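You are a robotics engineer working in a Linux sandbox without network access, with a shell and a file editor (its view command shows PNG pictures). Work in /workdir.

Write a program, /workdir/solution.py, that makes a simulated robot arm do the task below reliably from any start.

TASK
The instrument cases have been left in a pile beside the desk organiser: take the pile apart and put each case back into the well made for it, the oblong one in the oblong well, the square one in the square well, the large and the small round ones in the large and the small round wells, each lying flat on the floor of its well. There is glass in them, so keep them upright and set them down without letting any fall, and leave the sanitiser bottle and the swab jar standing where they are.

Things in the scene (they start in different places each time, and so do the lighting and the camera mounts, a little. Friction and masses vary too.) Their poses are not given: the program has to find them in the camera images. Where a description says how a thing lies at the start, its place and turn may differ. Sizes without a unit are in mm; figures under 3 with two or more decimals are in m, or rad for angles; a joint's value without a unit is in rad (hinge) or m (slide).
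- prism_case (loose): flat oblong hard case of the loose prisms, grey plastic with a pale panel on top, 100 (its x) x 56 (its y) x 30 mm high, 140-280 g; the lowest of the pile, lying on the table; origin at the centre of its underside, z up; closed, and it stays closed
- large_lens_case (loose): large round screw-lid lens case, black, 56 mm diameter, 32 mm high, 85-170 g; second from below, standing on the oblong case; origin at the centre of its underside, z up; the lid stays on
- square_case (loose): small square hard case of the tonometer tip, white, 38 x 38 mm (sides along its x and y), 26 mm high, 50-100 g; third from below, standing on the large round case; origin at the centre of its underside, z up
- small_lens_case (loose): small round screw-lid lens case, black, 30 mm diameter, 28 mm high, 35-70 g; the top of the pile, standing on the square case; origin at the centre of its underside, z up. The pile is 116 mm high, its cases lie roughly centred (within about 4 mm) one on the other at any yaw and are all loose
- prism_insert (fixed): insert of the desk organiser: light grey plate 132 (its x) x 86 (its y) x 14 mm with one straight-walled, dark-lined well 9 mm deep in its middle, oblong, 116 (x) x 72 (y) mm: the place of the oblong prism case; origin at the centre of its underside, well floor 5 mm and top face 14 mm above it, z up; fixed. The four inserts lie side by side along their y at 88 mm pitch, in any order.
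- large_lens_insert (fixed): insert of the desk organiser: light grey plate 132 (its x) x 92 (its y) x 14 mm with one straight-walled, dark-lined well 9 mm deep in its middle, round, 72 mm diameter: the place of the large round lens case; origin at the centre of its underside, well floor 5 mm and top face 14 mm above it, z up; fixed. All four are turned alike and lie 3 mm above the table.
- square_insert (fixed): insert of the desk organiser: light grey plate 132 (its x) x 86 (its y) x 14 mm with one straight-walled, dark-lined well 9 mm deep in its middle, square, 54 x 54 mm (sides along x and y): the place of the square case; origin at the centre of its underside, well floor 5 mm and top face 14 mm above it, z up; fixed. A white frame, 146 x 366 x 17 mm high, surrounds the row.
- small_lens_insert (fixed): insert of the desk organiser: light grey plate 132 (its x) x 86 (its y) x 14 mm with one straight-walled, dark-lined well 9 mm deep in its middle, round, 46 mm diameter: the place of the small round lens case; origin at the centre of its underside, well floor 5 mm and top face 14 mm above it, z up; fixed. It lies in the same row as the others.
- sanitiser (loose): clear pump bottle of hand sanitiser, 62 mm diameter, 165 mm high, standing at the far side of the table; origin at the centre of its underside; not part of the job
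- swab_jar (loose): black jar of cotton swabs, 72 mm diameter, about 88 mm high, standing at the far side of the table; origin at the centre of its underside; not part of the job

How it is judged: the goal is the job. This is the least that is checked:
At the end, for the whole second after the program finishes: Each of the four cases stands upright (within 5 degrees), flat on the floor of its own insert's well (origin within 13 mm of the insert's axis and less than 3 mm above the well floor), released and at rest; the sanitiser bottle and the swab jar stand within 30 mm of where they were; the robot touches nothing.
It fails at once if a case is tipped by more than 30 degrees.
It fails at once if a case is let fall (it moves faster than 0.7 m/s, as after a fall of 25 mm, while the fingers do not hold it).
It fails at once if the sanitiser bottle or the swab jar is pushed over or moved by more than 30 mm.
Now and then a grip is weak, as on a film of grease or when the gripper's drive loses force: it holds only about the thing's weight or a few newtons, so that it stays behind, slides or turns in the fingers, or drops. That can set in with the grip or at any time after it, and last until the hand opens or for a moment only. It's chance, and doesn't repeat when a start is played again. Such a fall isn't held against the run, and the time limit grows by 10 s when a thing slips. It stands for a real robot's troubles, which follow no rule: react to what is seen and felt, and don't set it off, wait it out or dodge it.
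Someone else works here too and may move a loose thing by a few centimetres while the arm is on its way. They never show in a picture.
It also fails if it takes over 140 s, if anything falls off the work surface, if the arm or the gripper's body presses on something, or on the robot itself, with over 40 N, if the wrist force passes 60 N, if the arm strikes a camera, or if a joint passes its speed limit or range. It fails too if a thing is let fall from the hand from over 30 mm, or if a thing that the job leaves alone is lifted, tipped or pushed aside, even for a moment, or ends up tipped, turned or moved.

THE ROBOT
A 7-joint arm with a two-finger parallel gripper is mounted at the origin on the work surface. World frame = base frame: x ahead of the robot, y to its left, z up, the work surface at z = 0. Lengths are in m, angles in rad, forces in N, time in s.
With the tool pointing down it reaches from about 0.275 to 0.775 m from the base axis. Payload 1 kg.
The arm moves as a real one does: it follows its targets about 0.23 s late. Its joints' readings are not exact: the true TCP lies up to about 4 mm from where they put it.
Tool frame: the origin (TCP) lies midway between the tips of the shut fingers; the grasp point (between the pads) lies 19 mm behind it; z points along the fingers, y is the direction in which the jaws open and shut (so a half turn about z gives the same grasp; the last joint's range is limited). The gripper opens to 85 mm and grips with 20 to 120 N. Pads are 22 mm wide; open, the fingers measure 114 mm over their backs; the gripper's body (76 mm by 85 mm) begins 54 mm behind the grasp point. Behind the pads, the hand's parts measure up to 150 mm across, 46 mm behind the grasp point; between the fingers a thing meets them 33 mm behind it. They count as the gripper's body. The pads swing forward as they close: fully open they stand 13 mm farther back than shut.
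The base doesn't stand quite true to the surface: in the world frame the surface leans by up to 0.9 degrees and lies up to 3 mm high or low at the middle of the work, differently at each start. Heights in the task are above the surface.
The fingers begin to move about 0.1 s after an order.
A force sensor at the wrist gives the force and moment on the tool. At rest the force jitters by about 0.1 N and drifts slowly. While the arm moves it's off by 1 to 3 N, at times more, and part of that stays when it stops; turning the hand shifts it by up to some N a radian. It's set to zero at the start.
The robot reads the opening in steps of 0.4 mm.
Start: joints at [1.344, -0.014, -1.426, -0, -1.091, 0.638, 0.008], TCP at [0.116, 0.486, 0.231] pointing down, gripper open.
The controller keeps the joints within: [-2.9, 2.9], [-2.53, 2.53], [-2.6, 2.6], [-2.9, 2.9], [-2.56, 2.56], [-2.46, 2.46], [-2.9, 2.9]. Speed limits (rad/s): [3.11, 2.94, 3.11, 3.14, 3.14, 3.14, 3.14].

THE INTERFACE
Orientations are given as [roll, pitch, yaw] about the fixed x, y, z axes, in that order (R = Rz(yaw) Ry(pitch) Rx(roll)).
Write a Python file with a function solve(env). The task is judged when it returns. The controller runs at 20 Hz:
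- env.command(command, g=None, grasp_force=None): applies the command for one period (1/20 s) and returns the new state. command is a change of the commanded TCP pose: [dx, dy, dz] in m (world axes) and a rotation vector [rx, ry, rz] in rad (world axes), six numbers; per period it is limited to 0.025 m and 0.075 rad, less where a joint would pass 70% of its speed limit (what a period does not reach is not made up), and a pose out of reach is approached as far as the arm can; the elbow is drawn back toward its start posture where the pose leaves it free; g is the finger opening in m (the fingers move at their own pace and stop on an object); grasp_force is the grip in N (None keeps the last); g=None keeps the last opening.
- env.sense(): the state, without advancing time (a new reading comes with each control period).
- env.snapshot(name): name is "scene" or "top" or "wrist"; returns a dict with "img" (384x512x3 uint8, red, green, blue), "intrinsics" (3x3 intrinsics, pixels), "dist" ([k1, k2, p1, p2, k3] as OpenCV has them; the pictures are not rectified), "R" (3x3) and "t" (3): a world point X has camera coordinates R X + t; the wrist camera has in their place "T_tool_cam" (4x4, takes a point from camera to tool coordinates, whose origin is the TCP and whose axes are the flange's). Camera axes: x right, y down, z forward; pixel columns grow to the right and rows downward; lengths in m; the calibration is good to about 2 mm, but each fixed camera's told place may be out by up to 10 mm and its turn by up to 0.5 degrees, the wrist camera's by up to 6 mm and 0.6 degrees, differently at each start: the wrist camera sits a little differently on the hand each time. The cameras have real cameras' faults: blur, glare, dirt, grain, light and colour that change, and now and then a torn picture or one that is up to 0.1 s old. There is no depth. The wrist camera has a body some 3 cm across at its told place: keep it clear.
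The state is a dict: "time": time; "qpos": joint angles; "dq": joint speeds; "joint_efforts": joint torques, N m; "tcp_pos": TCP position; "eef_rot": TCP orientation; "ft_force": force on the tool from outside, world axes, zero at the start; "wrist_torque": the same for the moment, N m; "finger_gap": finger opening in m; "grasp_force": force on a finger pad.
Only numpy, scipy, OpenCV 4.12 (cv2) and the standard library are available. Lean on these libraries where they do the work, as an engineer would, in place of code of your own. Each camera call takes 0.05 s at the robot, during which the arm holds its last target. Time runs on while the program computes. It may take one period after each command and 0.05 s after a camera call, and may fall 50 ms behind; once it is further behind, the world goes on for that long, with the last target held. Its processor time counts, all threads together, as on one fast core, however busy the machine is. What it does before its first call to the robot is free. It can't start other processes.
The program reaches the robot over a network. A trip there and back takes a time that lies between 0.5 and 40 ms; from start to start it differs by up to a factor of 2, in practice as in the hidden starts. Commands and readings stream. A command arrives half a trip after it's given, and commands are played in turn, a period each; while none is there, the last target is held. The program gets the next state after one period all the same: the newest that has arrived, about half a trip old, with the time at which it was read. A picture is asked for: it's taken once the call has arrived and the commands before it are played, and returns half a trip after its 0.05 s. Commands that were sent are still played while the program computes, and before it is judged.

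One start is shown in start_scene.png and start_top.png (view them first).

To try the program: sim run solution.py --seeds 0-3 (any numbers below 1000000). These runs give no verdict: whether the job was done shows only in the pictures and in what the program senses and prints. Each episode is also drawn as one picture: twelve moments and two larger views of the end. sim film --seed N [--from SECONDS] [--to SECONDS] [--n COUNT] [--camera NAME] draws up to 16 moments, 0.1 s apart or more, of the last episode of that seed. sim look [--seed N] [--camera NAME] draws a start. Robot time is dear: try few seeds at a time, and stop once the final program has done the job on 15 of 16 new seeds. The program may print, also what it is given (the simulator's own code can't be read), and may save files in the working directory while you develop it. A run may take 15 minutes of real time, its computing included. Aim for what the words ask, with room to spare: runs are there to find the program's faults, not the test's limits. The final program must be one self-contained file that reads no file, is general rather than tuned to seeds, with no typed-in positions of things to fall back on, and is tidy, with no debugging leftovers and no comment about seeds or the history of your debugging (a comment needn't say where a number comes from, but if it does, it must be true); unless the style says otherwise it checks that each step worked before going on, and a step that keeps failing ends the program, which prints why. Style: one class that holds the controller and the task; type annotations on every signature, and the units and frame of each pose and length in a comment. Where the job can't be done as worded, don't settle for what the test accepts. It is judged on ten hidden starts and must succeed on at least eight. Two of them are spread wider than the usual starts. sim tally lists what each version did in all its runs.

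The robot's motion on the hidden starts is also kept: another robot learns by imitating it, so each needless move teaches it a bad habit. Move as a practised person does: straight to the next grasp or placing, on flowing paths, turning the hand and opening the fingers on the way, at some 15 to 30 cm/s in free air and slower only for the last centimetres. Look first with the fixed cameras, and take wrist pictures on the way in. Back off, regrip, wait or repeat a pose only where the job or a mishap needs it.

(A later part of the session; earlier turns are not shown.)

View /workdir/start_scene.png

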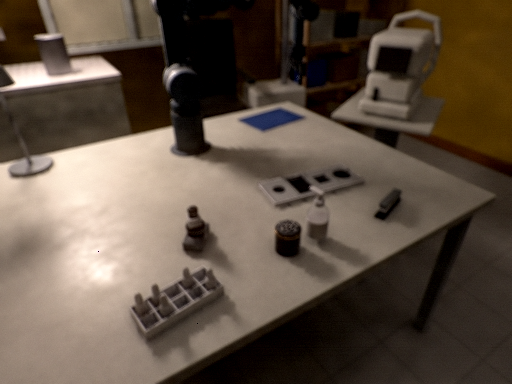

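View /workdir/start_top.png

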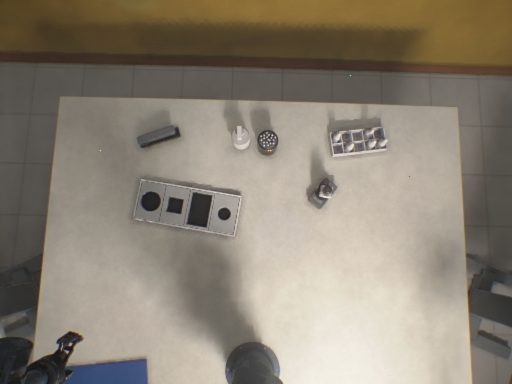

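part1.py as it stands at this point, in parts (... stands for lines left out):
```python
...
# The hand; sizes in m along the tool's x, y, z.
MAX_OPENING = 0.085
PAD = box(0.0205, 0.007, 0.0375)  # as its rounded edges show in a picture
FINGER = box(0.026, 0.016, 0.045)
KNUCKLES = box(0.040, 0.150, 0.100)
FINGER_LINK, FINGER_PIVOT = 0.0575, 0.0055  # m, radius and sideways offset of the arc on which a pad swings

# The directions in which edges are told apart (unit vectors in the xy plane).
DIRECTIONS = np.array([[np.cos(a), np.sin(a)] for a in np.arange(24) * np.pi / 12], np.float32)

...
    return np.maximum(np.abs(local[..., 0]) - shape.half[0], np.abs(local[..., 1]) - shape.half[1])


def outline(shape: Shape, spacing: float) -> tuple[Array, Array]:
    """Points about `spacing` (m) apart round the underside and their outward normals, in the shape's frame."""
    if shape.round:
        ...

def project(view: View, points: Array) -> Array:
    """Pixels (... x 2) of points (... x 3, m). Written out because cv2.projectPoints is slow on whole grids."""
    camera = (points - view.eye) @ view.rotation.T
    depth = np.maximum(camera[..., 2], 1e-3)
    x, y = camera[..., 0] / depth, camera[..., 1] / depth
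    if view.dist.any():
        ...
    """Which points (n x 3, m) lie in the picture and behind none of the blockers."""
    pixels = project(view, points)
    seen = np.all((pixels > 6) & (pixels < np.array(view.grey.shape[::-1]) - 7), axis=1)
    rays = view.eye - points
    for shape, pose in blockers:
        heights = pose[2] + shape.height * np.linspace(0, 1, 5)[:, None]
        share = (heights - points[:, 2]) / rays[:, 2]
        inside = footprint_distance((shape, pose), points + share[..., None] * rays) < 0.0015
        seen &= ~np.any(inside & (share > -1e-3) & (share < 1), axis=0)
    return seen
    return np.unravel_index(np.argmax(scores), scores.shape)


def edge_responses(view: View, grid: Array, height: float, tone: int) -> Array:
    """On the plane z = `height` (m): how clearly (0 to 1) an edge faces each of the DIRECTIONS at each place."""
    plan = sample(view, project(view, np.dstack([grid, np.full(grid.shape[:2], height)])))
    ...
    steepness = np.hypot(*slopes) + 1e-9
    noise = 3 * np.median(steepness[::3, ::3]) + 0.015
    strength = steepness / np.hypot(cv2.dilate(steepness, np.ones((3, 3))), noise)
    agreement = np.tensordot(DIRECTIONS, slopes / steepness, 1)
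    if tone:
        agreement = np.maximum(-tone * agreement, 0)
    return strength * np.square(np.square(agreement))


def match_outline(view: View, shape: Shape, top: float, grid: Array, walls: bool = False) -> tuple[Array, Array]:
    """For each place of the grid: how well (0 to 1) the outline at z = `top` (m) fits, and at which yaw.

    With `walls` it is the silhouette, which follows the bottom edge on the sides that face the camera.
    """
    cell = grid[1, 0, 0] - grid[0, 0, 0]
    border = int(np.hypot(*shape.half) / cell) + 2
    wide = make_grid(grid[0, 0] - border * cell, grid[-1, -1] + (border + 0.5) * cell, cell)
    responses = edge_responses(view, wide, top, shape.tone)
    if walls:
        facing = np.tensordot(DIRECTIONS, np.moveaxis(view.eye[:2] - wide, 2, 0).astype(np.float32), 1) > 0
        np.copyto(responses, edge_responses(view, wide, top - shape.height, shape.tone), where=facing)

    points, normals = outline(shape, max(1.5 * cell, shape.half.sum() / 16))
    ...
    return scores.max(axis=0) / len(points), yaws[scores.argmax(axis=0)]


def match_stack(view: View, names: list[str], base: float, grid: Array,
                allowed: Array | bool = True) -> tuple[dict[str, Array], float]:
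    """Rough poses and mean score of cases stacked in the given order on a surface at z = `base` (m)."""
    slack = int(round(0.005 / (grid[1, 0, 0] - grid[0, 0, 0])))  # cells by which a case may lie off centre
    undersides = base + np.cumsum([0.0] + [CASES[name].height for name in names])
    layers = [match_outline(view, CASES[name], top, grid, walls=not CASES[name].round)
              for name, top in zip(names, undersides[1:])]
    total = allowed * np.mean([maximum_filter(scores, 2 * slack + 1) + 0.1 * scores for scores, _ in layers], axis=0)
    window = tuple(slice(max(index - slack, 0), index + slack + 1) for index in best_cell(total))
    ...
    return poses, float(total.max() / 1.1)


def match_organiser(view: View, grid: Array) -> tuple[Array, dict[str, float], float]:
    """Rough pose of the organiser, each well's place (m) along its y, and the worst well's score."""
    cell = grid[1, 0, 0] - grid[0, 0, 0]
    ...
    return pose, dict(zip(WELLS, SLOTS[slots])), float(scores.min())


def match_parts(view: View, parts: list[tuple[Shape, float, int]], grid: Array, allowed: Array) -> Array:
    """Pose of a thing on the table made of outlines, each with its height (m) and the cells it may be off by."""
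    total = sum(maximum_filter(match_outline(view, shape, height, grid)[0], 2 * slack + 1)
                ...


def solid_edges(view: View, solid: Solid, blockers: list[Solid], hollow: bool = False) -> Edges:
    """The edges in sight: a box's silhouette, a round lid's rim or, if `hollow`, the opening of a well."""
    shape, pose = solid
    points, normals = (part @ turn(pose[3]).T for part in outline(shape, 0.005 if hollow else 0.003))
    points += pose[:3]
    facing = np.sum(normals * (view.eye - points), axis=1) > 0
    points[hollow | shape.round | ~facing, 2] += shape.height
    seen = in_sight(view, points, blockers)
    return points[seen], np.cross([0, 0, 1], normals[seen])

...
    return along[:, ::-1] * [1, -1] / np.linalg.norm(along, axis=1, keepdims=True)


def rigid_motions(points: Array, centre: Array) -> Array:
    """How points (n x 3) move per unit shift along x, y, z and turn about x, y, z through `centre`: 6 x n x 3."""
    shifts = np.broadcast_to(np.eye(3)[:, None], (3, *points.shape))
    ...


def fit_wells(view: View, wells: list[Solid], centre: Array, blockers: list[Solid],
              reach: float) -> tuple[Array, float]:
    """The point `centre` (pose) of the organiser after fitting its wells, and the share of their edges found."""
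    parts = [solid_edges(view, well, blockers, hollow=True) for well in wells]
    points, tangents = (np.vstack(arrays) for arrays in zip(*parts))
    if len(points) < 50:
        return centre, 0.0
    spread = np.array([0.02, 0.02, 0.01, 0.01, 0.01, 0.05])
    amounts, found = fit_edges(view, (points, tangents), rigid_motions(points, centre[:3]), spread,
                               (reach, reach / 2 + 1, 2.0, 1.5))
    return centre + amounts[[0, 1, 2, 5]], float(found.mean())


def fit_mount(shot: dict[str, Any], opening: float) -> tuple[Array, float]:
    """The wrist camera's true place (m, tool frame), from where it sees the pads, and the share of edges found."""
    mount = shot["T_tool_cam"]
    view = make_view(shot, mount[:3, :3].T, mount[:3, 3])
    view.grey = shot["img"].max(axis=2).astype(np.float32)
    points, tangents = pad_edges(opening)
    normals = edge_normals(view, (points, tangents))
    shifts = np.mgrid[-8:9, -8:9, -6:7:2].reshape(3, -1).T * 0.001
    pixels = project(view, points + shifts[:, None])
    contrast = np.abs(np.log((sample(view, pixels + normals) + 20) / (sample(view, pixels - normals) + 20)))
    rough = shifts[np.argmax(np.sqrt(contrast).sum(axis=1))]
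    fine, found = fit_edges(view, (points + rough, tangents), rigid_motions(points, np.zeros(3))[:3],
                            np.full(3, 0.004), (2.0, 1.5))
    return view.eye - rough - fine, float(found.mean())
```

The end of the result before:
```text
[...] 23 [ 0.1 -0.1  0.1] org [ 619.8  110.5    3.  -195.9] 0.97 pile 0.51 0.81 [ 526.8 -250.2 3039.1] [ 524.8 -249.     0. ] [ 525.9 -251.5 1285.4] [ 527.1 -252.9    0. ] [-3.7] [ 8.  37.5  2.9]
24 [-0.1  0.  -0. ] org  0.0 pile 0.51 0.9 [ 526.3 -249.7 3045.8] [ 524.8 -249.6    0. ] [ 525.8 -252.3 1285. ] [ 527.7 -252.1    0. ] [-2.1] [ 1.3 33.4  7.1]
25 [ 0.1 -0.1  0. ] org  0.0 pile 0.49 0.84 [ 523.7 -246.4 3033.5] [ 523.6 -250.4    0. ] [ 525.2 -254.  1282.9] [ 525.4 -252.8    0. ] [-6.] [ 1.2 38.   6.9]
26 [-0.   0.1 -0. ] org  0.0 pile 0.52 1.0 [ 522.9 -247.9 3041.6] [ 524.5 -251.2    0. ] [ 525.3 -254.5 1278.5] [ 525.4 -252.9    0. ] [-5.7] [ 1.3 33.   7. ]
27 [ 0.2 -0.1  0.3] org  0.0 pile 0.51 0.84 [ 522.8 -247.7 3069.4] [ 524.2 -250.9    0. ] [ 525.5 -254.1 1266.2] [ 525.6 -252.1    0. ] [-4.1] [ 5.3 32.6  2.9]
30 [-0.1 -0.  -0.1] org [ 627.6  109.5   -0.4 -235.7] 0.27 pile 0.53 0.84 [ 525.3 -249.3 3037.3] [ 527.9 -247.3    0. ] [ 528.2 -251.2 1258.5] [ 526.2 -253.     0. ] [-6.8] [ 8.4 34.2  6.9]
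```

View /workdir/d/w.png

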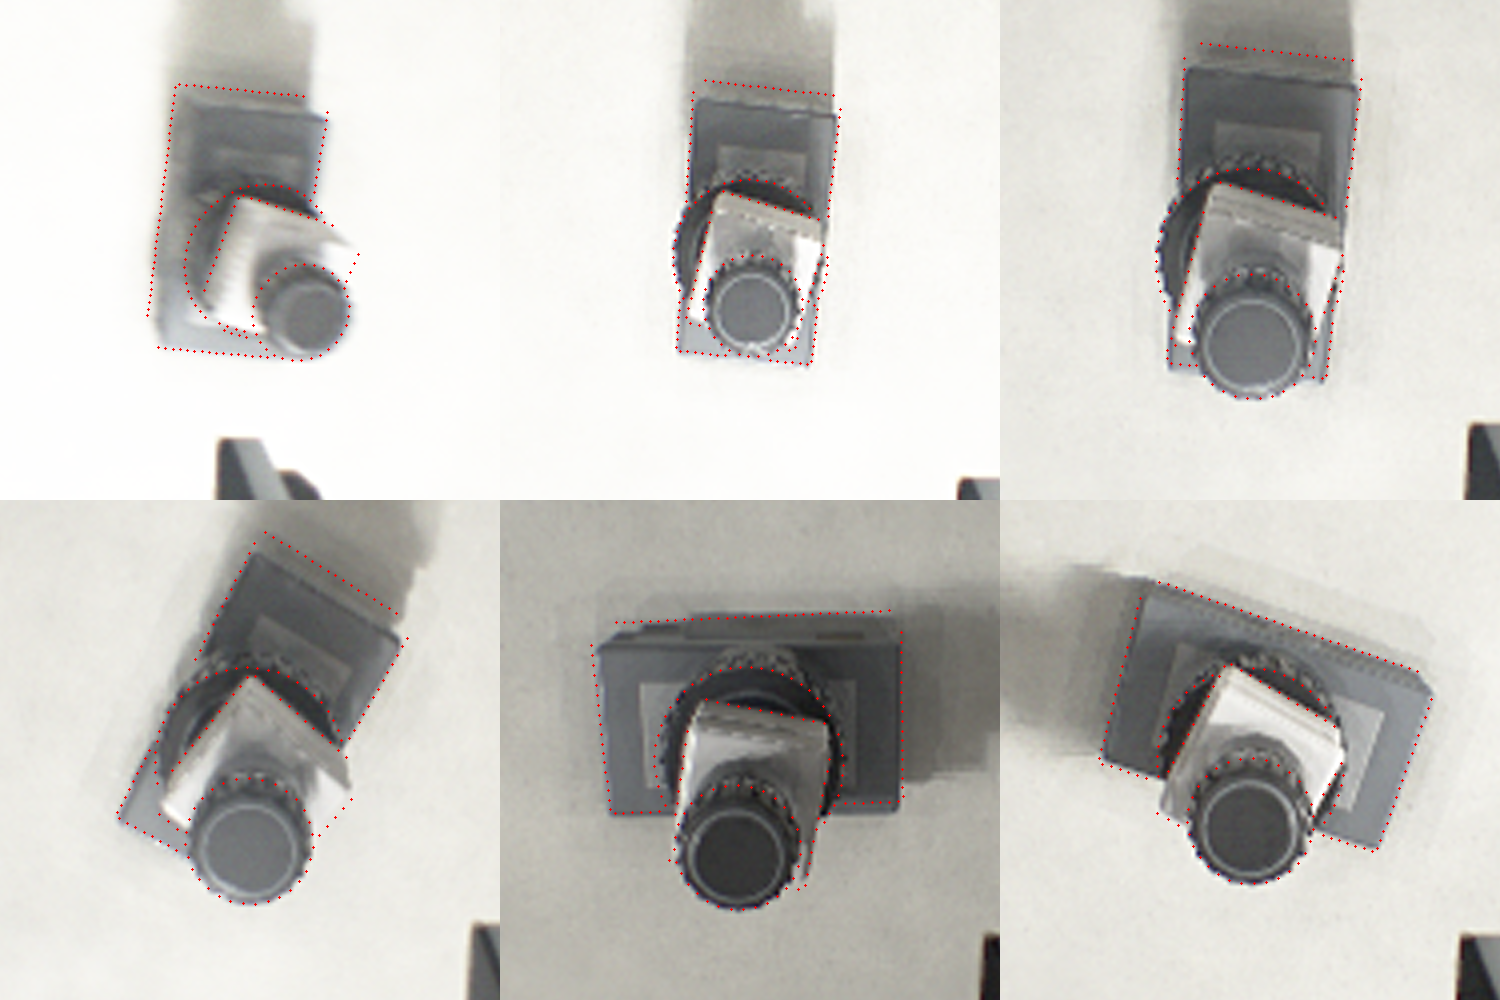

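```bash
cd /workdir; python3 - <<'E'
s=open('part1.py').read()
def rep(a,b):
    global s
    assert a in s,a
    s=s.replace(a,b)
rep('''    agreement = np.tensordot(DIRECTIONS, slopes / steepness, 1)
''','''    agreement = along_directions(*(slopes / steepness))
''')
rep('''def edge_responses(''','''def along_directions(x: Array, y: Array) -> Array:
    """The components of a field of vectors along each of the DIRECTIONS."""
    return np.array([cv2.addWeighted(x, dx, y, dy, 0, dtype=cv2.CV_32F) for dx, dy in DIRECTIONS.tolist()])


def edge_responses(''')
rep('''        facing = np.tensordot(DIRECTIONS, np.moveaxis(view.eye[:2] - wide, 2, 0).astype(np.float32), 1) > 0
        np.copyto(responses, edge_responses(view, wide, top - shape.height, shape.tone), where=facing)''','''        facing = along_directions(*cv2.split(view.eye[:2] - wide)) > 0
        np.copyto(responses, (responses + edge_responses(view, wide, top - shape.height, shape.tone)) / 2, where=facing)''')
rep("With `walls` it is the silhouette, which follows the bottom edge on the sides that face the camera.","With `walls`, the bottom edge counts as much as the top edge on the sides that face the camera.")
rep('''    facing = np.sum(normals * (view.eye - points), axis=1) > 0
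    points[hollow | shape.round | ~facing, 2] += shape.height
''','''    rays = view.eye - points
    wall_shows = (np.sum(normals * rays, axis=1) > 0.1 * rays[:, 2]) & (not hollow and not shape.round)
    points = np.vstack([points + [0, 0, shape.height], points[wall_shows]])
    normals = np.vstack([normals, normals[wall_shows]])
''')
rep("a box's silhouette, a round lid's rim or, if `hollow`, the opening of a well.","a box's top and bottom edges, a round lid's rim or, if `hollow`, a well's opening.")
rep("    camera = (points - view.eye) @ view.rotation.T\n","    camera = cv2.transform((points - view.eye).reshape(1, -1, 3), view.rotation).reshape(points.shape)\n")
rep('''FINGER = box(0.026, 0.016, 0.045)
KNUCKLES = box(0.040, 0.150, 0.100)
''','''FINGER_PARTS = ((box(0.022, 0.008, 0.010), 0.004, 0.000),  # shape, its middle outside the pad's face and
                (box(0.026, 0.016, 0.030), 0.008, 0.010),  # its underside above the tip
                (box(0.038, 0.040, 0.050), 0.012, 0.038))
PALM, PALM_HEIGHT = box(0.038, 0.085, 0.030), 0.085  # the height is above the TCP
CAMERA_BODY = cylinder(0.036, 0.036)
HAND_RADIUS = 0.070  # m, of the fingers and a held case about the tool axis
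''')
rep('''# The directions in which''','''# Motion and touch.
PERIOD = 0.05  # s
EXPOSURE = 0.05  # s from the moment of a picture to the state that follows it
CRUISE_SPEED, ENTRY_SPEED, TOUCH_SPEED = 0.29, 0.09, 0.014  # m/s
SPEED_UP, SLOW_DOWN = 0.7, 0.4  # m/s^2
TURN_LENGTH = 0.23  # m of path that a radian of hand turn counts as
WRIST_RANGE = 2.7  # rad, of the hand's yaw from the arm's heading
INNER_REACH = 0.33  # m from the base axis
GRIP_FORCE, TOUCH_FORCE, BUMP_FORCE = 25.0, 3.0, 8.0  # N
JAW_ROOM = 0.024  # m by which the fingers open wider than the case they approach
TRIES = 5

# The directions in which''')
rep('''def outline(shape''','''def gripper_solids(hand: Array, opening: float) -> list[Solid]:
    """The fingers and the palm for a hand pose and an opening (m)."""
    tip = tip_setback(opening)
    return [(shape, shifted(hand, 0.0, side * (opening / 2 + middle), tip + height))
            for shape, middle, height in FINGER_PARTS for side in (-1, 1)] + [(PALM, shifted(hand, z=PALM_HEIGHT))]


def outline(shape''')
rep('''def match_stack(view: View, names: list[str], base: float, grid: Array,
                allowed: Array | bool = True)''','''def match_stack(view: View, names: list[str], base: float, grid: Array,
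                allowed: Array | bool = True, piled: bool = True)''')
rep('''    """Rough poses and mean score of cases stacked in the given order on a surface at z = `base` (m)."""''','''    """Rough poses and mean score of cases stacked in the given order on a surface at z = `base` (m).

    Only while the cases are `piled` as they were found is it known which side of an edge is the darker.
    """''')
rep('''[match_outline(view, CASES[name], top, grid, walls=not CASES[name].round)
              for name, top in zip(names, undersides[1:])]''','''[match_outline(view, CASES[name], top, grid, not CASES[name].round, piled)
              for name, top in zip(names, undersides[1:])]''')
rep('''def match_outline(view: View, shape: Shape, top: float, grid: Array, walls: bool = False) -> tuple[Array, Array]:''','''def match_outline(view: View, shape: Shape, top: float, grid: Array,
                  walls: bool = False, toned: bool = True) -> tuple[Array, Array]:''')
rep("responses = edge_responses(view, wide, top, shape.tone)","tone = shape.tone if toned else 0\n    responses = edge_responses(view, wide, top, tone)")
rep("shape.height, shape.tone)) / 2","shape.height, tone)) / 2")
s+='''

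def fuse(pose: Array, doubt: Array, seen: Array, view: View, loose: bool) -> tuple[Array, Array]:
    """Kalman update of a pose and the covariance (3 x 3, m^2) of its position with a wrist camera measurement.

    A picture is least sure along the line of sight and, as it may be old, along the hand's velocity.
    """
    ray, surprise = seen[:3] - view.eye, seen[:3] - pose[:3]
    drift = max(0.002, loose * (np.linalg.norm(surprise[:2]) - 0.1 * np.linalg.norm(view.velocity[:2])))
    doubt = doubt + np.diag([drift, drift, 0.0005]) ** 2
    noise = (0.005 ** 2 * (ray @ ray) * np.eye(3) + (0.012 if loose else 0.004) ** 2 * np.outer(ray, ray)
             + 0.03 ** 2 * np.outer(view.velocity, view.velocity))
    gain = doubt @ np.linalg.inv(doubt + noise)
    return np.append(pose[:3] + gain @ surprise, seen[3]), doubt - gain @ doubt
'''
open('part1.py','w').write(s)
E
cat > part2.py <<'E'


# -------------------------------------------------------------------------------------------- the robot

class CaseSorter:
    """The controller, what it knows of the scene, and the task."""

    def __init__(self, env: Any) -> None:
        self.env = env
        self.state: dict[str, Any] = env.sense()
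        self.target = np.append(self.state["tcp_pos"], self.state["eef_rot"][2])  # commanded hand pose
        self.opening = MAX_OPENING  # m, commanded
        self.camera = np.zeros(3)  # m, the wrist camera's place in the tool frame
        self.organiser = np.zeros(4)  # pose
        self.organiser_doubt = np.diag([0.012, 0.012, 0.005]) ** 2  # m^2, covariance of its position
        self.slots: dict[str, float] = {}  # m, each well's place along the organiser's y
        self.cases: dict[str, Array] = {}  # poses
        self.doubts = {name: np.diag([0.012, 0.012, 0.004]) ** 2 for name in CASES}  # m^2, as above
        self.table = 0.0  # m, z of the table at the pile
        self.pile = list(CASES)  # the cases that are still piled as they were found, from below
        self.bystanders: list[Solid] = []
        self.held: str | None = None
        self.hold = np.zeros(4)  # hand pose relative to the held case, in the case's frame
        self.held_gap = 0.0  # m, the opening read on gripping it

    # --- the task

    def run(self) -> None:
        """Put every case into its well, top one first, and see that they are all still there at the end."""
        self.survey()
        pending = list(reversed(CASES))
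        for _ in range(TRIES):
            for name in pending:
                self.put_away(name)
            pending = self.inspect()
            if not pending:
                print("All four cases are in their wells.")
                return
        raise RuntimeError(f"these cases do not stay in their wells: {', '.join(pending)}")

    def put_away(self, name: str) -> None:
        """Bring one case into its well, finding it anew after each mishap."""
        for _ in range(TRIES):
            if name not in self.pile:
                self.find(name)
                if self.in_well(name):
                    return
            trouble = self.pick(name) or self.place(name)
            if not trouble:
                return
            print(f"{self.state['time']:.1f} s, {name} case: {trouble}")
            self.held = None
            if name in self.pile:
                self.pile.remove(name)
        raise RuntimeError(f"the {name} case is still not in its well after {TRIES} tries")

    def pick(self, name: str) -> str | None:
        """Go to the case, measuring it on the way, and grip it. Returns what went wrong, if anything."""
        shape = CASES[name]
        width = 2 * shape.half[1]
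        planned = self.choose_grasp(name)
        height = planned[2] - self.cases[name][2]

        def grasp() -> Array:
            pose = self.cases[name]
            twist = 0.0 if shape.round else wrap(pose[3] - planned[3], shape.symmetry)
            return np.array([*pose[:2], pose[2] + height, planned[3] + twist])

        def entry() -> Array:
            return shifted(grasp(), z=shape.height - height + 0.010)

        looks = (0.16, 0.06)
        for _ in range(TRIES):
            self.travel(entry, name, width + JAW_ROOM, lambda: self.measure_case(name), looks)
            expected = grasp()
            seen = self.measure_case(name) or self.measure_case(name)
            if not seen:
                return "it is not where it was"
            if np.linalg.norm((grasp() - expected) * [1, 1, 0, shape.half[0]]) < 0.007:
                break
            looks = ()
        else:
            return "its place cannot be told"

        if not self.reach_down(grasp()):
            return "the fingers met something on the way down"
        self.close()
        self.cases[name][:2] += turn(self.target[3])[:2, 1] * (turn(self.target[3]).T @ (self.hand() - self.cases[name])[:3])[1]
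        if abs(self.state["finger_gap"] - width) > 0.005 or self.state["grasp_force"] < 0.4 * GRIP_FORCE:
            trouble = f"bad grip ({1000 * self.state['finger_gap']:.0f} mm, {self.state['grasp_force']:.0f} N)"
            self.release(width + JAW_ROOM)
            return trouble
        self.cases[name][3] = self.target[3]
        self.hold = np.append(turn(self.target[3]).T @ (self.hand() - self.cases[name])[:3], 0.0)
        self.held, self.held_gap = name, self.state["finger_gap"]
        if name in self.pile:
            self.pile.remove(name)
        return None

    def place(self, name: str) -> str | None:
        """Carry the held case to its well, set it down and let go. Returns what went wrong, if anything."""
        planned = self.choose_placing(name, self.target[3])[1]

        def seat() -> Array:
            yaw = planned if CASES[name].round else planned + wrap(self.organiser[3] - planned, CASES[name].symmetry)
            return shifted(np.append(self.well(name)[:3], yaw), *self.hold[:3])

        looks = (0.07, 0.0)
        for _ in range(TRIES):
            self.travel(lambda: shifted(seat(), z=0.028), name, 0.0, lambda: self.measure_well(name), looks)
            if self.held:
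                self.set_down(seat())
            if not self.held:
                return "it slipped from the fingers"
            if self.hand()[2] - seat()[2] < WELL_DEPTH / 2 or not self.measure_case(name) or self.in_well(name):
                break
            self.hold[:2] = (turn(self.target[3]).T @ (self.hand() - self.cases[name])[:3])[:2]
            looks = (0.0,)
        self.release(self.held_gap + 0.014)
        self.cases[name][2] = self.well(name)[2]
        if self.measure_case(name) and not self.in_well(name):
            return "it did not go into the well"
        return None

    def inspect(self) -> list[str]:
        """Withdraw to above the organiser and return the cases that are not seen in their wells."""
        lookout = np.append(self.organiser[:3] + [0, 0, 0.13], self.target[3])
        lookout[:2] = (lookout[:2] + self.target[:2]) / 2
        self.travel(lambda: lookout, None, self.opening, stop=True)
        return [name for name in reversed(CASES) if not (self.measure_case(name) and self.in_well(name))]

    # --- the scene

    def well(self, name: str) -> Array:
        """Pose of the floor of a case's well."""
        return shifted(self.organiser, 0.0, self.slots[name], WELL_FLOOR)

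    def in_well(self, name: str) -> bool:
        """Whether the case, as last seen, is within the outline of its well."""
        pose = self.cases[name]
        rim = outline(CASES[name], 0.004)[0] @ turn(pose[3]).T + pose[:3]
        return bool(footprint_distance((WELLS[name], self.well(name)), rim).max() < 0.002)

    def obstacles(self, besides: str | None) -> list[Solid]:
        """Everything known on the table but one case."""
        cases = [(CASES[name], pose) for name, pose in self.cases.items() if name != besides]
        return cases + self.bystanders + [(ORGANISER, self.organiser)]

    def survey(self) -> None:
        """Calibrate the wrist camera on the pads, and find the things with the overhead camera."""
        for _ in range(TRIES):
            self.camera, support = fit_mount(self.env.snapshot("wrist"), self.state["finger_gap"])
            if support > 0.5:
                break
        else:
            raise RuntimeError("the wrist camera does not show the finger pads")
        for _ in range(TRIES):
            shots = [self.env.snapshot("top") for _ in range(2)]
            shot = dict(shots[0], img=cv2.addWeighted(shots[0]["img"], 0.5, shots[1]["img"], 0.5, 0))
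            view = make_view(shot, shot["R"], -shot["R"].T @ shot["t"])
            self.organiser, self.slots, well_score = match_organiser(view, make_grid(*WORKSPACE, 0.004))
            wells = [(WELLS[name], self.well(name)) for name in WELLS]
            self.organiser = fit_wells(view, wells, self.organiser, [], 3.0)[0] * [1, 1, 0, 1]
            grid = make_grid(*WORKSPACE, 0.003)
            free = footprint_distance((ORGANISER, self.organiser), grid) > 0.015
            self.cases, pile_score = match_stack(view, self.pile, 0.0, grid, free)
            if well_score > 0.4 and pile_score > 0.4:
                break
        else:
            raise RuntimeError("the overhead camera does not show the organiser and the pile")
        free &= footprint_distance((CASES["oblong"], self.cases["oblong"]), grid) > 0.025
        far = slice(2 * len(grid) // 3, None)
        grid, free = grid[far], free[far]
        jar = match_parts(view, [(JAR, JAR.height, 1), (JAR, 0.0, 1)], grid, free)
        free &= footprint_distance((JAR, jar), grid) > 0.025
        bottle = match_parts(view, [(PUMP_HEAD, BOTTLE.height, 4), (BOTTLE, BOTTLE_SHOULDER, 1), (BOTTLE, 0.0, 1)],
                             grid, free)
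        self.bystanders = [(JAR, jar), (BOTTLE, bottle)]

    def wrist_view(self) -> View:
        """A wrist picture, with the hand's velocity (m/s) and the gripper's solids at its moment."""
        before = self.env.sense()
        shot = self.env.snapshot("wrist")
        self.state = after = self.env.sense()
        span = max(after["time"] - before["time"], EXPOSURE)
        velocity = (after["tcp_pos"] - before["tcp_pos"]) / span
        first, last = Rotation.from_euler("xyz", [before["eef_rot"], after["eef_rot"]])
        tool = (Rotation.from_rotvec((first * last.inv()).as_rotvec() * EXPOSURE / span) * last).as_matrix()
        tcp = after["tcp_pos"] - EXPOSURE * velocity
        view = make_view(shot, (tool @ shot["T_tool_cam"][:3, :3]).T, tcp + tool @ self.camera)
        view.velocity = velocity
        view.gripper = gripper_solids(np.append(tcp, np.arctan2(tool[1, 0], tool[0, 0])), after["finger_gap"])
        return view

    def measure_case(self, name: str) -> bool:
        """Look for the case, with those piled under it, near its known place. Returns whether it was seen."""
        view = self.wrist_view()
        piled = name in self.pile
        names = self.pile if piled else [name]
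        centre, radius = self.cases[name][:2], 0.06 if piled else 0.016
        rough, score = match_stack(view, names, self.cases[names[0]][2],
                                   make_grid(centre - radius, centre + radius, 0.002 if piled else 0.0015), piled=piled)
        poses, support = fit_stack(view, rough, view.gripper)
        if score < 0.33 or support < 0.45:
            return False
        for each, pose in poses.items():
            self.cases[each], self.doubts[each] = fuse(self.cases[each], self.doubts[each], pose, view, loose=True)
        if piled:
            self.table = self.cases[names[0]][2]
        return True

    def measure_well(self, name: str) -> bool:
        """Fit the wells in a wrist picture, taking the case's own well as the anchor. Returns whether they fit."""
        view = self.wrist_view()
        blockers = view.gripper + [(CASES[each], pose) for each, pose in self.cases.items()]
        wells = [(WELLS[each], self.well(each)) for each in WELLS]
        seen, support = fit_wells(view, wells, self.well(name), blockers, 3.0, 0.003 + 2 * np.sqrt(self.organiser_doubt[0, 0]))
        if support < 0.6:
            return False
        floor, self.organiser_doubt = fuse(self.well(name), self.organiser_doubt, seen, view, loose=False)
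        self.organiser = shifted(floor, 0.0, -self.slots[name], -WELL_FLOOR)
        return True

    def find(self, name: str) -> None:
        """Look from above for a case that has gone astray, on every surface that it may stand on."""
        shape, centre = CASES[name], self.cases[name][:2].copy()
        for height, radius in ((0.06, 0.07), (0.13, 0.14), (0.19, 0.22)):
            lookout = np.array([*centre, self.safe_height(centre, name) + height, self.target[3]])
            lookout = shifted(lookout, x=-radius / 3)
            self.travel(lambda: lookout, None, 2 * shape.half[1] + JAW_ROOM, stop=True)
            view = self.wrist_view()
            grid = make_grid(centre - radius, centre + radius, 0.002)
            off_organiser = footprint_distance((ORGANISER, self.organiser), grid)
            surfaces = [(self.table, off_organiser > 0),
                        (self.organiser[2] + ORGANISER.height, off_organiser < 0.01),
                        (self.organiser[2] + WELL_FLOOR, off_organiser < 0)]
            surfaces += [(pose[2] + CASES[other].height, footprint_distance((CASES[other], pose), grid) < 0.005)
                         for other, pose in self.cases.items() if other != name]
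            candidates = []
            for base, allowed in surfaces:
                if allowed.any():
                    rough, score = match_stack(view, [name], base, grid, allowed, piled=False)
                    poses, support = fit_stack(view, rough, view.gripper)
                    candidates.append((score * support, rough[name], poses[name]))
            merit, rough, pose = max(candidates, key=lambda candidate: candidate[0])
            if merit > 0.3:
                self.cases[name], self.doubts[name] = fuse(rough, np.diag([0.01, 0.01, 0.004]) ** 2, pose, view, True)
                return
        raise RuntimeError(f"the {name} case is nowhere to be seen standing upright")

    # --- choosing grasps and paths

    def hand_yaws(self, shape: Shape, pose: Array) -> Array:
        """The hand yaws within the wrist's range at which the pads lie along the sides of a case at this pose."""
        step, yaw = (np.pi / 8, self.organiser[3]) if shape.round else (shape.symmetry, pose[3])
        yaws = wrap(yaw, step) + step * np.arange(-12, 13)
        return yaws[np.abs(yaws - np.arctan2(pose[1], pose[0])) < WRIST_RANGE]

    def crowding(self, hand: Array, name: str) -> float:
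        """A cost, comparable to radians of turn, for the open hand and its camera coming close to other things."""
        camera = shifted(hand, self.camera[0], -self.camera[1], -self.camera[2] - CAMERA_BODY.height / 2)
        parts = gripper_solids(hand, 2 * CASES[name].half[1] + JAW_ROOM) + [(CAMERA_BODY, camera)]
        points = np.vstack([CORNERS[id(shape)] @ turn(pose[3]).T + pose[:3] for shape, pose in parts])
        cost = 0.0
        for shape, pose in self.obstacles(name):
            low = points[points[:, 2] < pose[2] + shape.height + 0.002]
            wanted = 0.020 if shape in (JAR, BOTTLE) else 0.004
            cost += max(0.0, wanted - footprint_distance((shape, pose), low).min(initial=1.0)) / 0.002
        return cost

    def choose_placing(self, name: str, yaw: float) -> tuple[float, float]:
        """Cost and hand yaw of the best way to set a case into its well, coming with the hand at `yaw`."""
        well = self.well(name)
        height = well[2] + CASES[name].height / 2
        return min((abs(option - yaw) + 0.3 * abs(option - well[3])
                    + self.crowding(np.array([*well[:2], height, option]), name), option)
                   for option in self.hand_yaws(CASES[name], well))

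    def choose_grasp(self, name: str) -> Array:
        """The hand pose at the case with little turning before and after it and room for the fingers."""
        shape, pose = CASES[name], self.cases[name]
        low = pose[2] + shape.height / 2 - tip_setback(2 * shape.half[1])
        options = []
        for yaw in self.hand_yaws(shape, pose):
            cost = 0.3 * abs(yaw - self.target[3]) + abs(yaw - self.organiser[3])
            for raised in (0.0, 0.005):
                hand = np.array([*pose[:2], low + raised, yaw])
                options.append((cost + 200 * raised + self.crowding(hand, name), hand))
        return min(options, key=lambda option: option[0])[1]

    def safe_height(self, places: Array, besides: str | None) -> Array:
        """The lowest z (m) at which the finger tips or a held case pass safely over places (... x 2 or more)."""
        heights = [np.where(footprint_distance((shape, pose), places) < HAND_RADIUS, pose[2] + shape.height, self.table)
                   for shape, pose in self.obstacles(besides)]
        return np.max(heights, axis=0) + 0.012

    def plan(self, goal: Array, name: str | None, stop: bool) -> tuple[Array, Array]:
        """Hand poses straight up out of the surroundings, over in an arc and down to the goal, and how far
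        (0 to 1) each has crossed over."""
        hang = self.hold[2] if self.held else 0.0
        start, end = self.target.copy(), goal.copy()
        distance = np.linalg.norm(end[:2] - start[:2])
        if distance > 0.06 or stop:
            start[2] = max(start[2], self.safe_height(start, self.held) + hang)
            end[2] = max(end[2], self.safe_height(end, name) + hang)
        else:
            start[2] = max(start[2], end[2])
        u = np.linspace(0, 1, 80)
        bezier = np.c_[(1 - u) ** 3, 3 * u * (1 - u) ** 2, 3 * u ** 2 * (1 - u), u ** 3]
        across = bezier[:, 2] + bezier[:, 3]
        arc = start + np.outer(across, end - start)
        radii = np.linalg.norm(arc[:, :2], axis=1)
        bulge = max(0.0, min(INNER_REACH, radii[0], radii[-1]) - radii.min()) * 4 * across * (1 - across)
        arc[:, :2] *= (1 + bulge / radii)[:, None]
        floor = np.minimum(self.safe_height(arc, name) + hang, max(start[2], end[2]) + 0.06)
        swing = min(0.25 * distance, 0.06)
        leave = start[2] + (swing / 2 if start[2] > self.target[2] else 0.0)
        arrive = end[2] + (0.0 if stop else swing)
        for top in np.arange(min(leave, arrive), 0.3, 0.01):
            arc[:, 2] = bezier @ [start[2], max(leave, top), max(arrive, top), end[2]]
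            if distance <= 0.06 or np.all(arc[:, 2] > floor - 0.003):
                break
        return np.vstack([self.target, arc, goal]), np.r_[0.0, across, 1.0]

    # --- motion

    def hand(self) -> Array:
        """The hand pose as read."""
        return np.append(self.state["tcp_pos"], self.target[3] + wrap(self.state["eef_rot"][2] - self.target[3]))

    def step(self, pose: Array) -> None:
        """Command a hand pose for one period, and keep track of the held case."""
        change = pose - self.target
        change /= max(1.0, np.linalg.norm(change[:3]) / 0.024, abs(change[3]) / 0.072)
        self.state = self.env.command([*change[:3], 0.0, 0.0, change[3]], self.opening, GRIP_FORCE)
        self.target = self.target + change
        if self.held and self.state["finger_gap"] < self.held_gap - 0.006:
            self.held = None
        elif self.held:
            self.cases[self.held] = shifted(self.hand(), *-self.hold[:3])

    def travel(self, goal: Callable[[], Array], name: str | None, opening: float,
               look: Callable[[], bool] | None = None, looks: tuple[float, ...] = (), stop: bool = False) -> None:
        """Fly to a hand pose that may change on the way, arriving downward and under way unless told to `stop`.

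        `name` is the case that is fetched or carried, `opening` (m) is set once the fingers are clear, and
        `look` is called at each of the distances `looks` (m) before the end. Ends early if a held case is lost.
        """
        planned, carrying = goal(), self.held
        path, across = self.plan(planned, name, stop)
        lengths = np.r_[0.0, np.cumsum(np.linalg.norm(np.diff(path, axis=0) * [1, 1, 1, TURN_LENGTH], axis=1) + 1e-9)]
        looks = [distance for distance in looks if distance < lengths[-1] - 0.05 or not distance]
        end_speed = 0.01 if stop else ENTRY_SPEED
        done, speed, correction = 0.0, 0.0, np.zeros(4)
        while done < lengths[-1]:
            speed = min(speed + SPEED_UP * PERIOD, CRUISE_SPEED,
                        np.sqrt(end_speed ** 2 + 2 * SLOW_DOWN * (lengths[-1] - done)))
            done = min(done + speed * PERIOD, lengths[-1])
            share = np.interp(done, lengths, across)
            if share > 0.02:
                self.opening = opening
            correction += 0.25 * (goal() - planned - correction)
            self.step(np.array([np.interp(done, lengths, column) for column in path.T]) + share * correction)
            if carrying and not self.held:
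                self.brake(speed)
                return
            if looks and lengths[-1] - done <= looks[0]:
                looks.pop(0)
                look()
        if stop:
            self.settle()

    def brake(self, speed: float) -> None:
        pass

    def settle(self) -> None:
        """Hold the target until the arm has caught up with it."""
        for _ in range(12):
            if np.linalg.norm(self.hand()[:3] - self.target[:3]) < 0.003:
                return
            self.step(self.target)

    def sink(self, goal: Array, speed: float) -> None:
        """One period of going down at `speed` (m/s) while closing in on the goal's x, y and yaw."""
        pose = self.target + 0.4 * (goal - self.target)
        pose[2] = self.target[2] - speed * PERIOD
        self.step(pose)

    def reach_down(self, grasp: Array) -> bool:
        """Lower the open fingers round a case to a hand pose. Returns False if they meet something."""
        free_force = self.state["ft_force"][2]
        for _ in range(60):
            left = self.target[2] - grasp[2]
            self.sink(grasp, min(ENTRY_SPEED, np.sqrt(2 * SLOW_DOWN * abs(left)), left / PERIOD))
            if self.state["ft_force"][2] - free_force > BUMP_FORCE:
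                self.step(shifted(self.hand(), z=0.005))
                return False
            if self.hand()[2] - grasp[2] < 0.005 and np.linalg.norm((self.hand() - grasp)[:2]) < 0.002:
                return True
        return False

    def set_down(self, seat: Array) -> None:
        """Lower the held case towards the hand pose `seat` until it is felt to stand, or is lost."""
        forces = [self.state["ft_force"][2]]
        while self.held and self.target[2] > seat[2] - 0.012:
            self.sink(seat, np.clip(3.0 * (self.target[2] - seat[2]), TOUCH_SPEED, ENTRY_SPEED))
            forces.append(self.state["ft_force"][2])
            if forces[-1] - np.median(forces[-12:]) > TOUCH_FORCE:
                self.step(np.array([*self.target[:2], self.hand()[2], self.target[3]]))
                return

    def close(self) -> None:
        """Shut the fingers and wait until they stand still."""
        self.opening = 0.0
        for count in range(25):
            gap = self.state["finger_gap"]
            self.step(self.target)
            if count > 3 and gap - self.state["finger_gap"] < 0.0005:
                return

    def release(self, opening: float) -> None:
        """Open the fingers to `opening` (m) and wait until they are nearly there."""
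        self.held, self.opening = None, min(opening, MAX_OPENING)
        for _ in range(25):
            self.step(self.target)
            if self.state["finger_gap"] > self.opening - 0.008:
                return


def solve(env: Any) -> None:
    """Do the task, or print why it cannot be done."""
    cv2.setNumThreads(1)
    try:
        CaseSorter(env).run()
    except RuntimeError as reason:
        print(f"Stopped: {reason}.")
E
python3 - <<'E'
s=open('part1.py').read()
def rep(a,b):
    global s
    assert a in s,a
    s=s.replace(a,b)
rep("# Motion and touch.\n","# Motion and touch.\nWORKSPACE = np.array([[0.20, -0.62], [0.92, 0.62]])  # m, the corners of the area that is searched\n")
rep('''              reach: float) -> tuple[Array, float]:
    """The point `centre` (pose) of the organiser after fitting its wells, and the share of their edges found."""''','''              reach: float, radius: float = 0.0) -> tuple[Array, float]:
    """The point `centre` (pose) of the organiser after fitting its wells, and the share of their edges found.

    They are looked for within `radius` (m) of where they are expected."""''')
i=s.index("    spread = np.array([0.02, 0.02");j=s.index("def fit_mount")
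s=s[:i]+'''    steps = np.arange(-radius, radius + 1e-6, 0.002)
    rough = best_shift(view, (points, tangents), np.array([[x, y, 0.0] for x in steps for y in steps]))
    spread = np.array([0.02, 0.02, 0.01, 0.01, 0.01, 0.05])
    amounts, found = fit_edges(view, (points + rough, tangents), rigid_motions(points, centre[:3]), spread,
                               (5.0, 3.0, 2.0, 1.5))
    return centre + amounts[[0, 1, 2, 5]] + np.append(rough, 0.0), float(found.mean())


'''+s[j:]
rep("              reach: float, radius: float = 0.0)","              radius: float)")
i=s.index("    normals = edge_normals(view, (points, tangents))\n    shifts");j=s.index("    fine, found")
s=s[:i]+"    rough = best_shift(view, (points, tangents), np.mgrid[-8:9, -8:9, -6:7:2].reshape(3, -1).T * 0.001)\n"+s[j:]
rep("def rigid_motions",'''def best_shift(view: View, edges: Edges, shifts: Array) -> Array:
    """The one of the shifts (n x 3, m) that puts the edges on the most contrast."""
    normals = edge_normals(view, edges)
    pixels = project(view, edges[0] + shifts[:, None])
    contrast = np.abs(np.log((sample(view, pixels + normals) + 20) / (sample(view, pixels - normals) + 20)))
    return shifts[np.argmax(np.sqrt(contrast).sum(axis=1))]


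def rigid_motions''')
t=open('part2.py').read()
t=t.replace("blockers, 3.0, 0.003 + 2","blockers, 0.003 + 2").replace("[], 3.0)[0]","[], 0.0)[0]")
t=t.replace("CORNERS[id(shape)] @ turn(pose[3]).T + pose[:3] for shape, pose in parts])","RIMS[i] @ turn(pose[3]).T + pose[:3] for i, (shape, pose) in enumerate(parts)])")
t=t.replace("shape in (JAR, BOTTLE)","shape is JAR or shape is BOTTLE")
t=t.replace("RIMS[i] @ turn(pose[3]).T + pose[:3] for i, (shape, pose) in enumerate(parts)])","(RIM * shape.half) @ turn(pose[3]).T[:2] + pose[:3] for shape, pose in parts])")
rep("# The directions in which","# The corners and the middles of the sides of a footprint, in units of its half sizes.\nRIM = np.array([[x, y] for x in (-1, 0, 1) for y in (-1, 0, 1) if x or y])\n# The directions in which")
open('solution.py','w').write(s+t)
E
rm part1.py part2.py
cat > devtail.py <<'E'

import pickle as _pk, os as _os, time as _tm
_LOG={'steps':[],'pics':[],'ev':[]}
class _Env:
    def __init__(s,e): s.e=e
    def sense(s): return s.e.sense()
    def command(s,c,g=None,f=None):
        st=s.e.command(c,g,f); _LOG['steps'].append((st,np.array(c),g)); return st
    def snapshot(s,n):
        a=s.e.sense();c=s.e.snapshot(n);_LOG['pics'].append((n,a,c,s.e.sense()));return c
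def _say(*a):
    _LOG['ev'].append(' '.join(str(x) for x in a))
np.set_printoptions(precision=1,suppress=True,linewidth=200)
def _wrapf(name,fmt):
    f=globals()[name]
    def g(*a,**k):
        t=_tm.process_time();r=f(*a,**k);_LOG.setdefault('calls',[]).append((name,len(_LOG['pics'])-1,[x for x in a if not isinstance(x,SimpleNamespace) and getattr(x,'size',0)<1000],r))
        _say('     ',name,'pic',len(_LOG['pics'])-1,fmt(r),f'{(_tm.process_time()-t)*1e3:.0f}ms');return r
    globals()[name]=g
_st=lambda r:f'{list(r[0].values())[-1]*1e3} q={r[1]:.2f}'
_wrapf('match_stack',_st);_wrapf('fit_stack',_st);_wrapf('fit_wells',lambda r:f'{r[0]*1e3} q={r[1]:.2f}');_wrapf('fit_mount',lambda r:f'{r[0]*1e3} q={r[1]:.2f}')
_wrapf('match_parts',lambda r:r*1e3);_wrapf('match_organiser',lambda r:f'{r[0]*1e3} {r[2]:.2f}')
def _wrapm(name):
    f=getattr(CaseSorter,name)
    def g(self,*a,**k):
        _LOG['self']=self;t=self.state['time'];r=f(self,*a,**k)
        ex=''
        if name=='set_down': ex=f'above seat {(self.hand()-a[0])*1e3}'
        if name=='reach_down': ex=f'goal {a[0]*1e3} off {(self.hand()-a[0])*1e3}'
        if name=='close': ex=f"gap {self.state['finger_gap']*1e3:.1f} F {self.state['grasp_force']:.1f}"
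        if name=='measure_case': ex=f'{a[0]} {self.cases[a[0]]*1e3}'+(f' rel well {(self.cases[a[0]]-self.well(a[0]))*1e3}' if a[0] not in self.pile else '')
        if name=='measure_well': ex=f'{self.well(a[0])*1e3}'
        _say(f"{t:.2f}-{self.state['time']:.2f}",name,r,ex);return r
    setattr(CaseSorter,name,g)
for _n in 'survey travel measure_case measure_well reach_down close set_down release find inspect pick place'.split():
    if hasattr(CaseSorter,_n):_wrapm(_n)
_solve=solve
def solve(env):
    try:_solve(_Env(env))
    finally:
        s=_LOG.pop('self',None)
        if s:_LOG['camera']=s.camera
        k=len([f for f in _os.listdir('d') if f.startswith('r') and f.endswith('pkl')])
        _pk.dump(_LOG,open(f'd/r{k}.pkl','wb'));open(f'd/r{k}.txt','w').write('\n'.join(_LOG['ev'])+'\n');print('log',k)
E
cat > go.sh <<'E'
cat solution.py devtail.py > dev.py; sim run dev.py --seeds $1
E
sh go.sh 0; cat d/r0.txt
```

```text
seed 0: ran (32.52 s, 0.57 s of it while the program computed)
  peaks (forces smoothed over 0.04 s; joint_speed as a share of its limit): {'wrist_N': 18.71, 'joint_speed': 0.25}
  printed:
    All four cases are in their wells.
    log 0
seed 0 drawn, picture: /workdir/pics/film_22_0.png
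1 run
      fit_mount pic 0 [  80.7   15.4 -139.5] q=0.89 28ms
      match_organiser pic 2 [ 632.   116.     0.  -210.8] 0.74 280ms
      fit_wells pic 2 [ 629.3  112.9   -1.1 -202.1] q=1.00 8ms
      match_stack pic 2 [ 533. -248.   88.    0.] q=0.55 428ms
      match_parts pic 2 [788. -98.   0.   0.] 36ms
      match_parts pic 2 [ 806. -329.    0.    0.] 44ms
0.00-0.00 survey None 
      match_stack pic 3 [ 525. -246.   88.    0.] q=0.45 19ms
      fit_stack pic 3 [ 525.8 -249.5   83.4    0. ] q=0.71 4ms
3.64-3.72 measure_case True small round [ 525.9 -248.4   85.1    0. ]
      match_stack pic 4 [ 527.9 -250.4   85.8    0. ] q=0.50 34ms
      fit_stack pic 4 [ 526.4 -253.5   80.8    0. ] q=0.84 8ms
4.07-4.14 measure_case True small round [ 525.5 -250.3   83.5    0. ]
0.00-4.49 travel None 
      match_stack pic 5 [ 527.5 -252.3   84.2    0. ] q=0.50 34ms
      fit_stack pic 5 [ 525.8 -253.1   81.3    0. ] q=0.87 8ms
4.49-4.57 measure_case True small round [ 525.5 -251.8   82.9    0. ]
4.57-5.17 reach_down True goal [ 525.5 -251.8   96.3 -202.1] off [0.1 0.8 4.1 0.5]
5.17-5.57 close None gap 28.9 F 25.3
0.00-5.57 pick None 
      fit_wells pic 6 [ 650.5  249.9    8.3 -200.3] q=0.81 12ms
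7.42-7.49 measure_well True [ 650.1  248.2    8.6 -200.3]
      fit_wells pic 7 [ 647.1  237.9    9.6 -197.4] q=0.97 4ms
7.84-7.92 measure_well True [ 647.6  239.9    9.2 -197.4]
5.57-7.92 travel None 
7.92-9.32 set_down None above seat [ 0.1  0.4 -2.4 -0.1]
9.32-9.52 release None 
      match_stack pic 8 [654.2 239.3   9.2   0. ] q=0.44 0ms
      fit_stack pic 8 [653.9 238.8   9.7   0. ] q=0.78 4ms
9.52-9.59 measure_case True small round [653.6 238.9   9.3   0. ] rel well [  6.   -0.9   0.1 197.4]
5.57-9.59 place None 
      match_stack pic 9 [ 525.8 -253.5   57.4 1221.7] q=0.45 28ms
      fit_stack pic 9 [ 525.3 -254.1   57.3 1278.8] q=0.52 4ms
11.14-11.22 measure_case True square [ 525.9 -251.8   57.2 1278.8]
      match_stack pic 10 [ 525.9 -253.8   57.1 1221.7] q=0.42 30ms
      fit_stack pic 10 [ 526.  -252.4   59.4 1274. ] q=0.58 4ms
11.57-11.64 measure_case True square [ 525.8 -251.7   57.8 1274. ]
9.59-11.99 travel None 
      match_stack pic 11 [ 527.8 -251.7   57.6 1221.7] q=0.42 23ms
      fit_stack pic 11 [ 525.1 -251.7   54.8 1265.5] q=0.81 4ms
11.99-12.07 measure_case True square [ 526.  -250.9   57.2 1265.5]
12.07-12.62 reach_down True goal [ 526.  -250.9   68.9 -305.3] off [-0.2  1.1  4.   3.6]
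12.62-12.97 close None gap 37.5 F 26.9
9.59-12.97 pick None 
      fit_wells pic 12 [ 630.4  154.     9.7 -198.4] q=0.72 5ms
14.47-14.54 measure_well True [ 630.2  153.5    9.5 -198.4]
      fit_wells pic 13 [ 630.   151.8    9.5 -200.8] q=0.95 4ms
14.94-15.02 measure_well True [ 630.1  152.2    9.5 -200.8]
12.97-15.02 travel None 
15.02-16.47 set_down None above seat [ 0.1  0.4 -3.1  0. ]
16.47-16.67 release None 
      match_stack pic 14 [ 635.2  150.     9.5 1309. ] q=0.47 4ms
      fit_stack pic 14 [ 637.   148.6   14.1 1365.8] q=0.90 4ms
16.67-16.75 measure_case True square [ 635.7  149.1   11.1 1365.8] rel well [   5.6   -3.1    1.6 1566.5]
12.97-16.75 place None 
      match_stack pic 15 [ 527.9 -249.3   25.1    0. ] q=0.55 15ms
      fit_stack pic 15 [ 525.7 -251.2   23.9    0. ] q=0.55 4ms
18.00-18.08 measure_case True large round [ 526.2 -249.7   24.8    0. ]
      match_stack pic 16 [ 526.2 -249.7   25.     0. ] q=0.53 12ms
      fit_stack pic 16 [ 526.3 -250.7   24.     0. ] q=0.73 4ms
18.43-18.52 measure_case True large round [ 526.6 -250.    24.6    0. ]
16.75-18.87 travel None 
      match_stack pic 17 [ 526.6 -250.    24.8    0. ] q=0.52 20ms
      fit_stack pic 17 [ 526.2 -249.8   22.6    0. ] q=0.62 4ms
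18.87-18.95 measure_case True large round [ 526.8 -249.1   24.3    0. ]
18.95-19.55 reach_down True goal [ 526.8 -249.1   36.  -200.8] off [-0.3  0.9  4.3  0.6]
19.55-19.95 close None gap 55.1 F 26.6
16.75-19.95 pick None 
      fit_wells pic 18 [ 598.5  -16.1   11.4 -187. ] q=0.64 3ms
20.85-20.93 measure_well True [ 596.4  -21.    10.  -187. ]
      fit_wells pic 19 [ 595.8  -20.2    9.3 -195.8] q=0.92 7ms
21.33-21.42 measure_well True [ 595.8  -20.8    9.9 -195.8]
19.95-21.42 travel None 
21.42-23.07 set_down None above seat [ 0.1  0.3 -5.8 -0. ]
23.07-23.27 release None 
      match_stack pic 20 [600.9 -21.5   9.9   0. ] q=0.47 2ms
      fit_stack pic 20 [601.2 -21.7  10.3   0. ] q=0.53 0ms
23.27-23.35 measure_case True large round [600.9 -21.6  10.    0. ] rel well [  5.1  -0.8   0.1 195.8]
19.95-23.35 place None 
      match_stack pic 21 [ 517.8 -267.4   -5.4 3070.2] q=0.59 12ms
      fit_stack pic 21 [ 516.1 -268.8   -7.3 3044.5] q=0.68 4ms
24.05-24.13 measure_case True oblong [ 522.5 -252.3   -6.2 3044.5]
      match_stack pic 22 [ 518.5 -268.3   -6.2    0. ] q=0.39 14ms
      fit_stack pic 22 [ 517.2 -269.6   -9.1    6.1] q=0.39 0ms
24.48-24.57 measure_case False oblong [ 522.5 -252.3   -6.2 3044.5]
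23.35-24.92 travel None 
      match_stack pic 23 [ 524.5 -250.3   -6.2 3070.2] q=0.62 14ms
      fit_stack pic 23 [ 523.6 -250.9   -5.4 3036.9] q=0.89 4ms
24.92-25.00 measure_case True oblong [ 523.2 -251.6   -6.2 3036.9]
25.00-25.60 reach_down True goal [ 523.2 -251.6    4.5 -104.7] off [-0.5  1.   3.8  2.4]
25.60-26.00 close None gap 55.5 F 29.7
23.35-26.00 pick None 
      fit_wells pic 24 [ 613.6   66.4    5.1 -195.6] q=0.45 8ms
27.30-27.38 measure_well False [ 612.9   65.5    9.9 -195.8]
      fit_wells pic 25 [ 613.2   67.     7.3 -199.1] q=0.90 7ms
27.73-27.82 measure_well True [ 613.1   65.4    9.7 -199.1]
26.00-27.82 travel None 
27.82-29.47 set_down None above seat [ 0.1  0.3 -5.3  0.1]
29.47-29.67 release None 
      match_stack pic 26 [ 621.2   63.2    9.7 2875.4] q=0.51 12ms
      fit_stack pic 26 [ 620.2   62.9    9.1 2908.5] q=0.52 0ms
29.67-29.75 measure_case True oblong [ 620.2   62.9    9.4 2908.5] rel well [   7.1   -2.4   -0.3 3107.5]
26.00-29.75 place None 
29.75-30.90 travel None 
      match_stack pic 27 [649.6 240.9   9.3   0. ] q=0.51 0ms
      fit_stack pic 27 [649.  240.9   9.    0. ] q=0.77 4ms
30.90-30.98 measure_case True small round [649.5 240.5   9.2   0. ] rel well [  1.6   2.6  -0.5 199.1]
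      match_stack pic 28 [ 634.7  154.1   11.1 1309. ] q=0.57 3ms
      fit_stack pic 28 [ 632.9  154.1    8.9 1370.1] q=0.85 4ms
30.98-31.06 measure_case True square [ 633.4  153.2   10.8 1370.1] rel well [   3.     1.5    1.2 1569.2]
      match_stack pic 29 [601.4 -18.1  10.    0. ] q=0.56 3ms
      fit_stack pic 29 [601.6 -17.2  11.8   0. ] q=0.78 4ms
31.06-31.13 measure_case True large round [601.  -18.   10.1   0. ] rel well [  5.4   2.9   0.4 199.1]
      match_stack pic 30 [ 614.7   66.4    9.4 2928.6] q=0.67 15ms
      fit_stack pic 30 [ 613.4   66.3    5.  2940.1] q=0.85 0ms
31.13-31.21 measure_case True oblong [ 614.6   66.1    8.9 2940.1] rel well [   1.6    0.7   -0.8 3139.2]
29.75-31.21 inspect []
```

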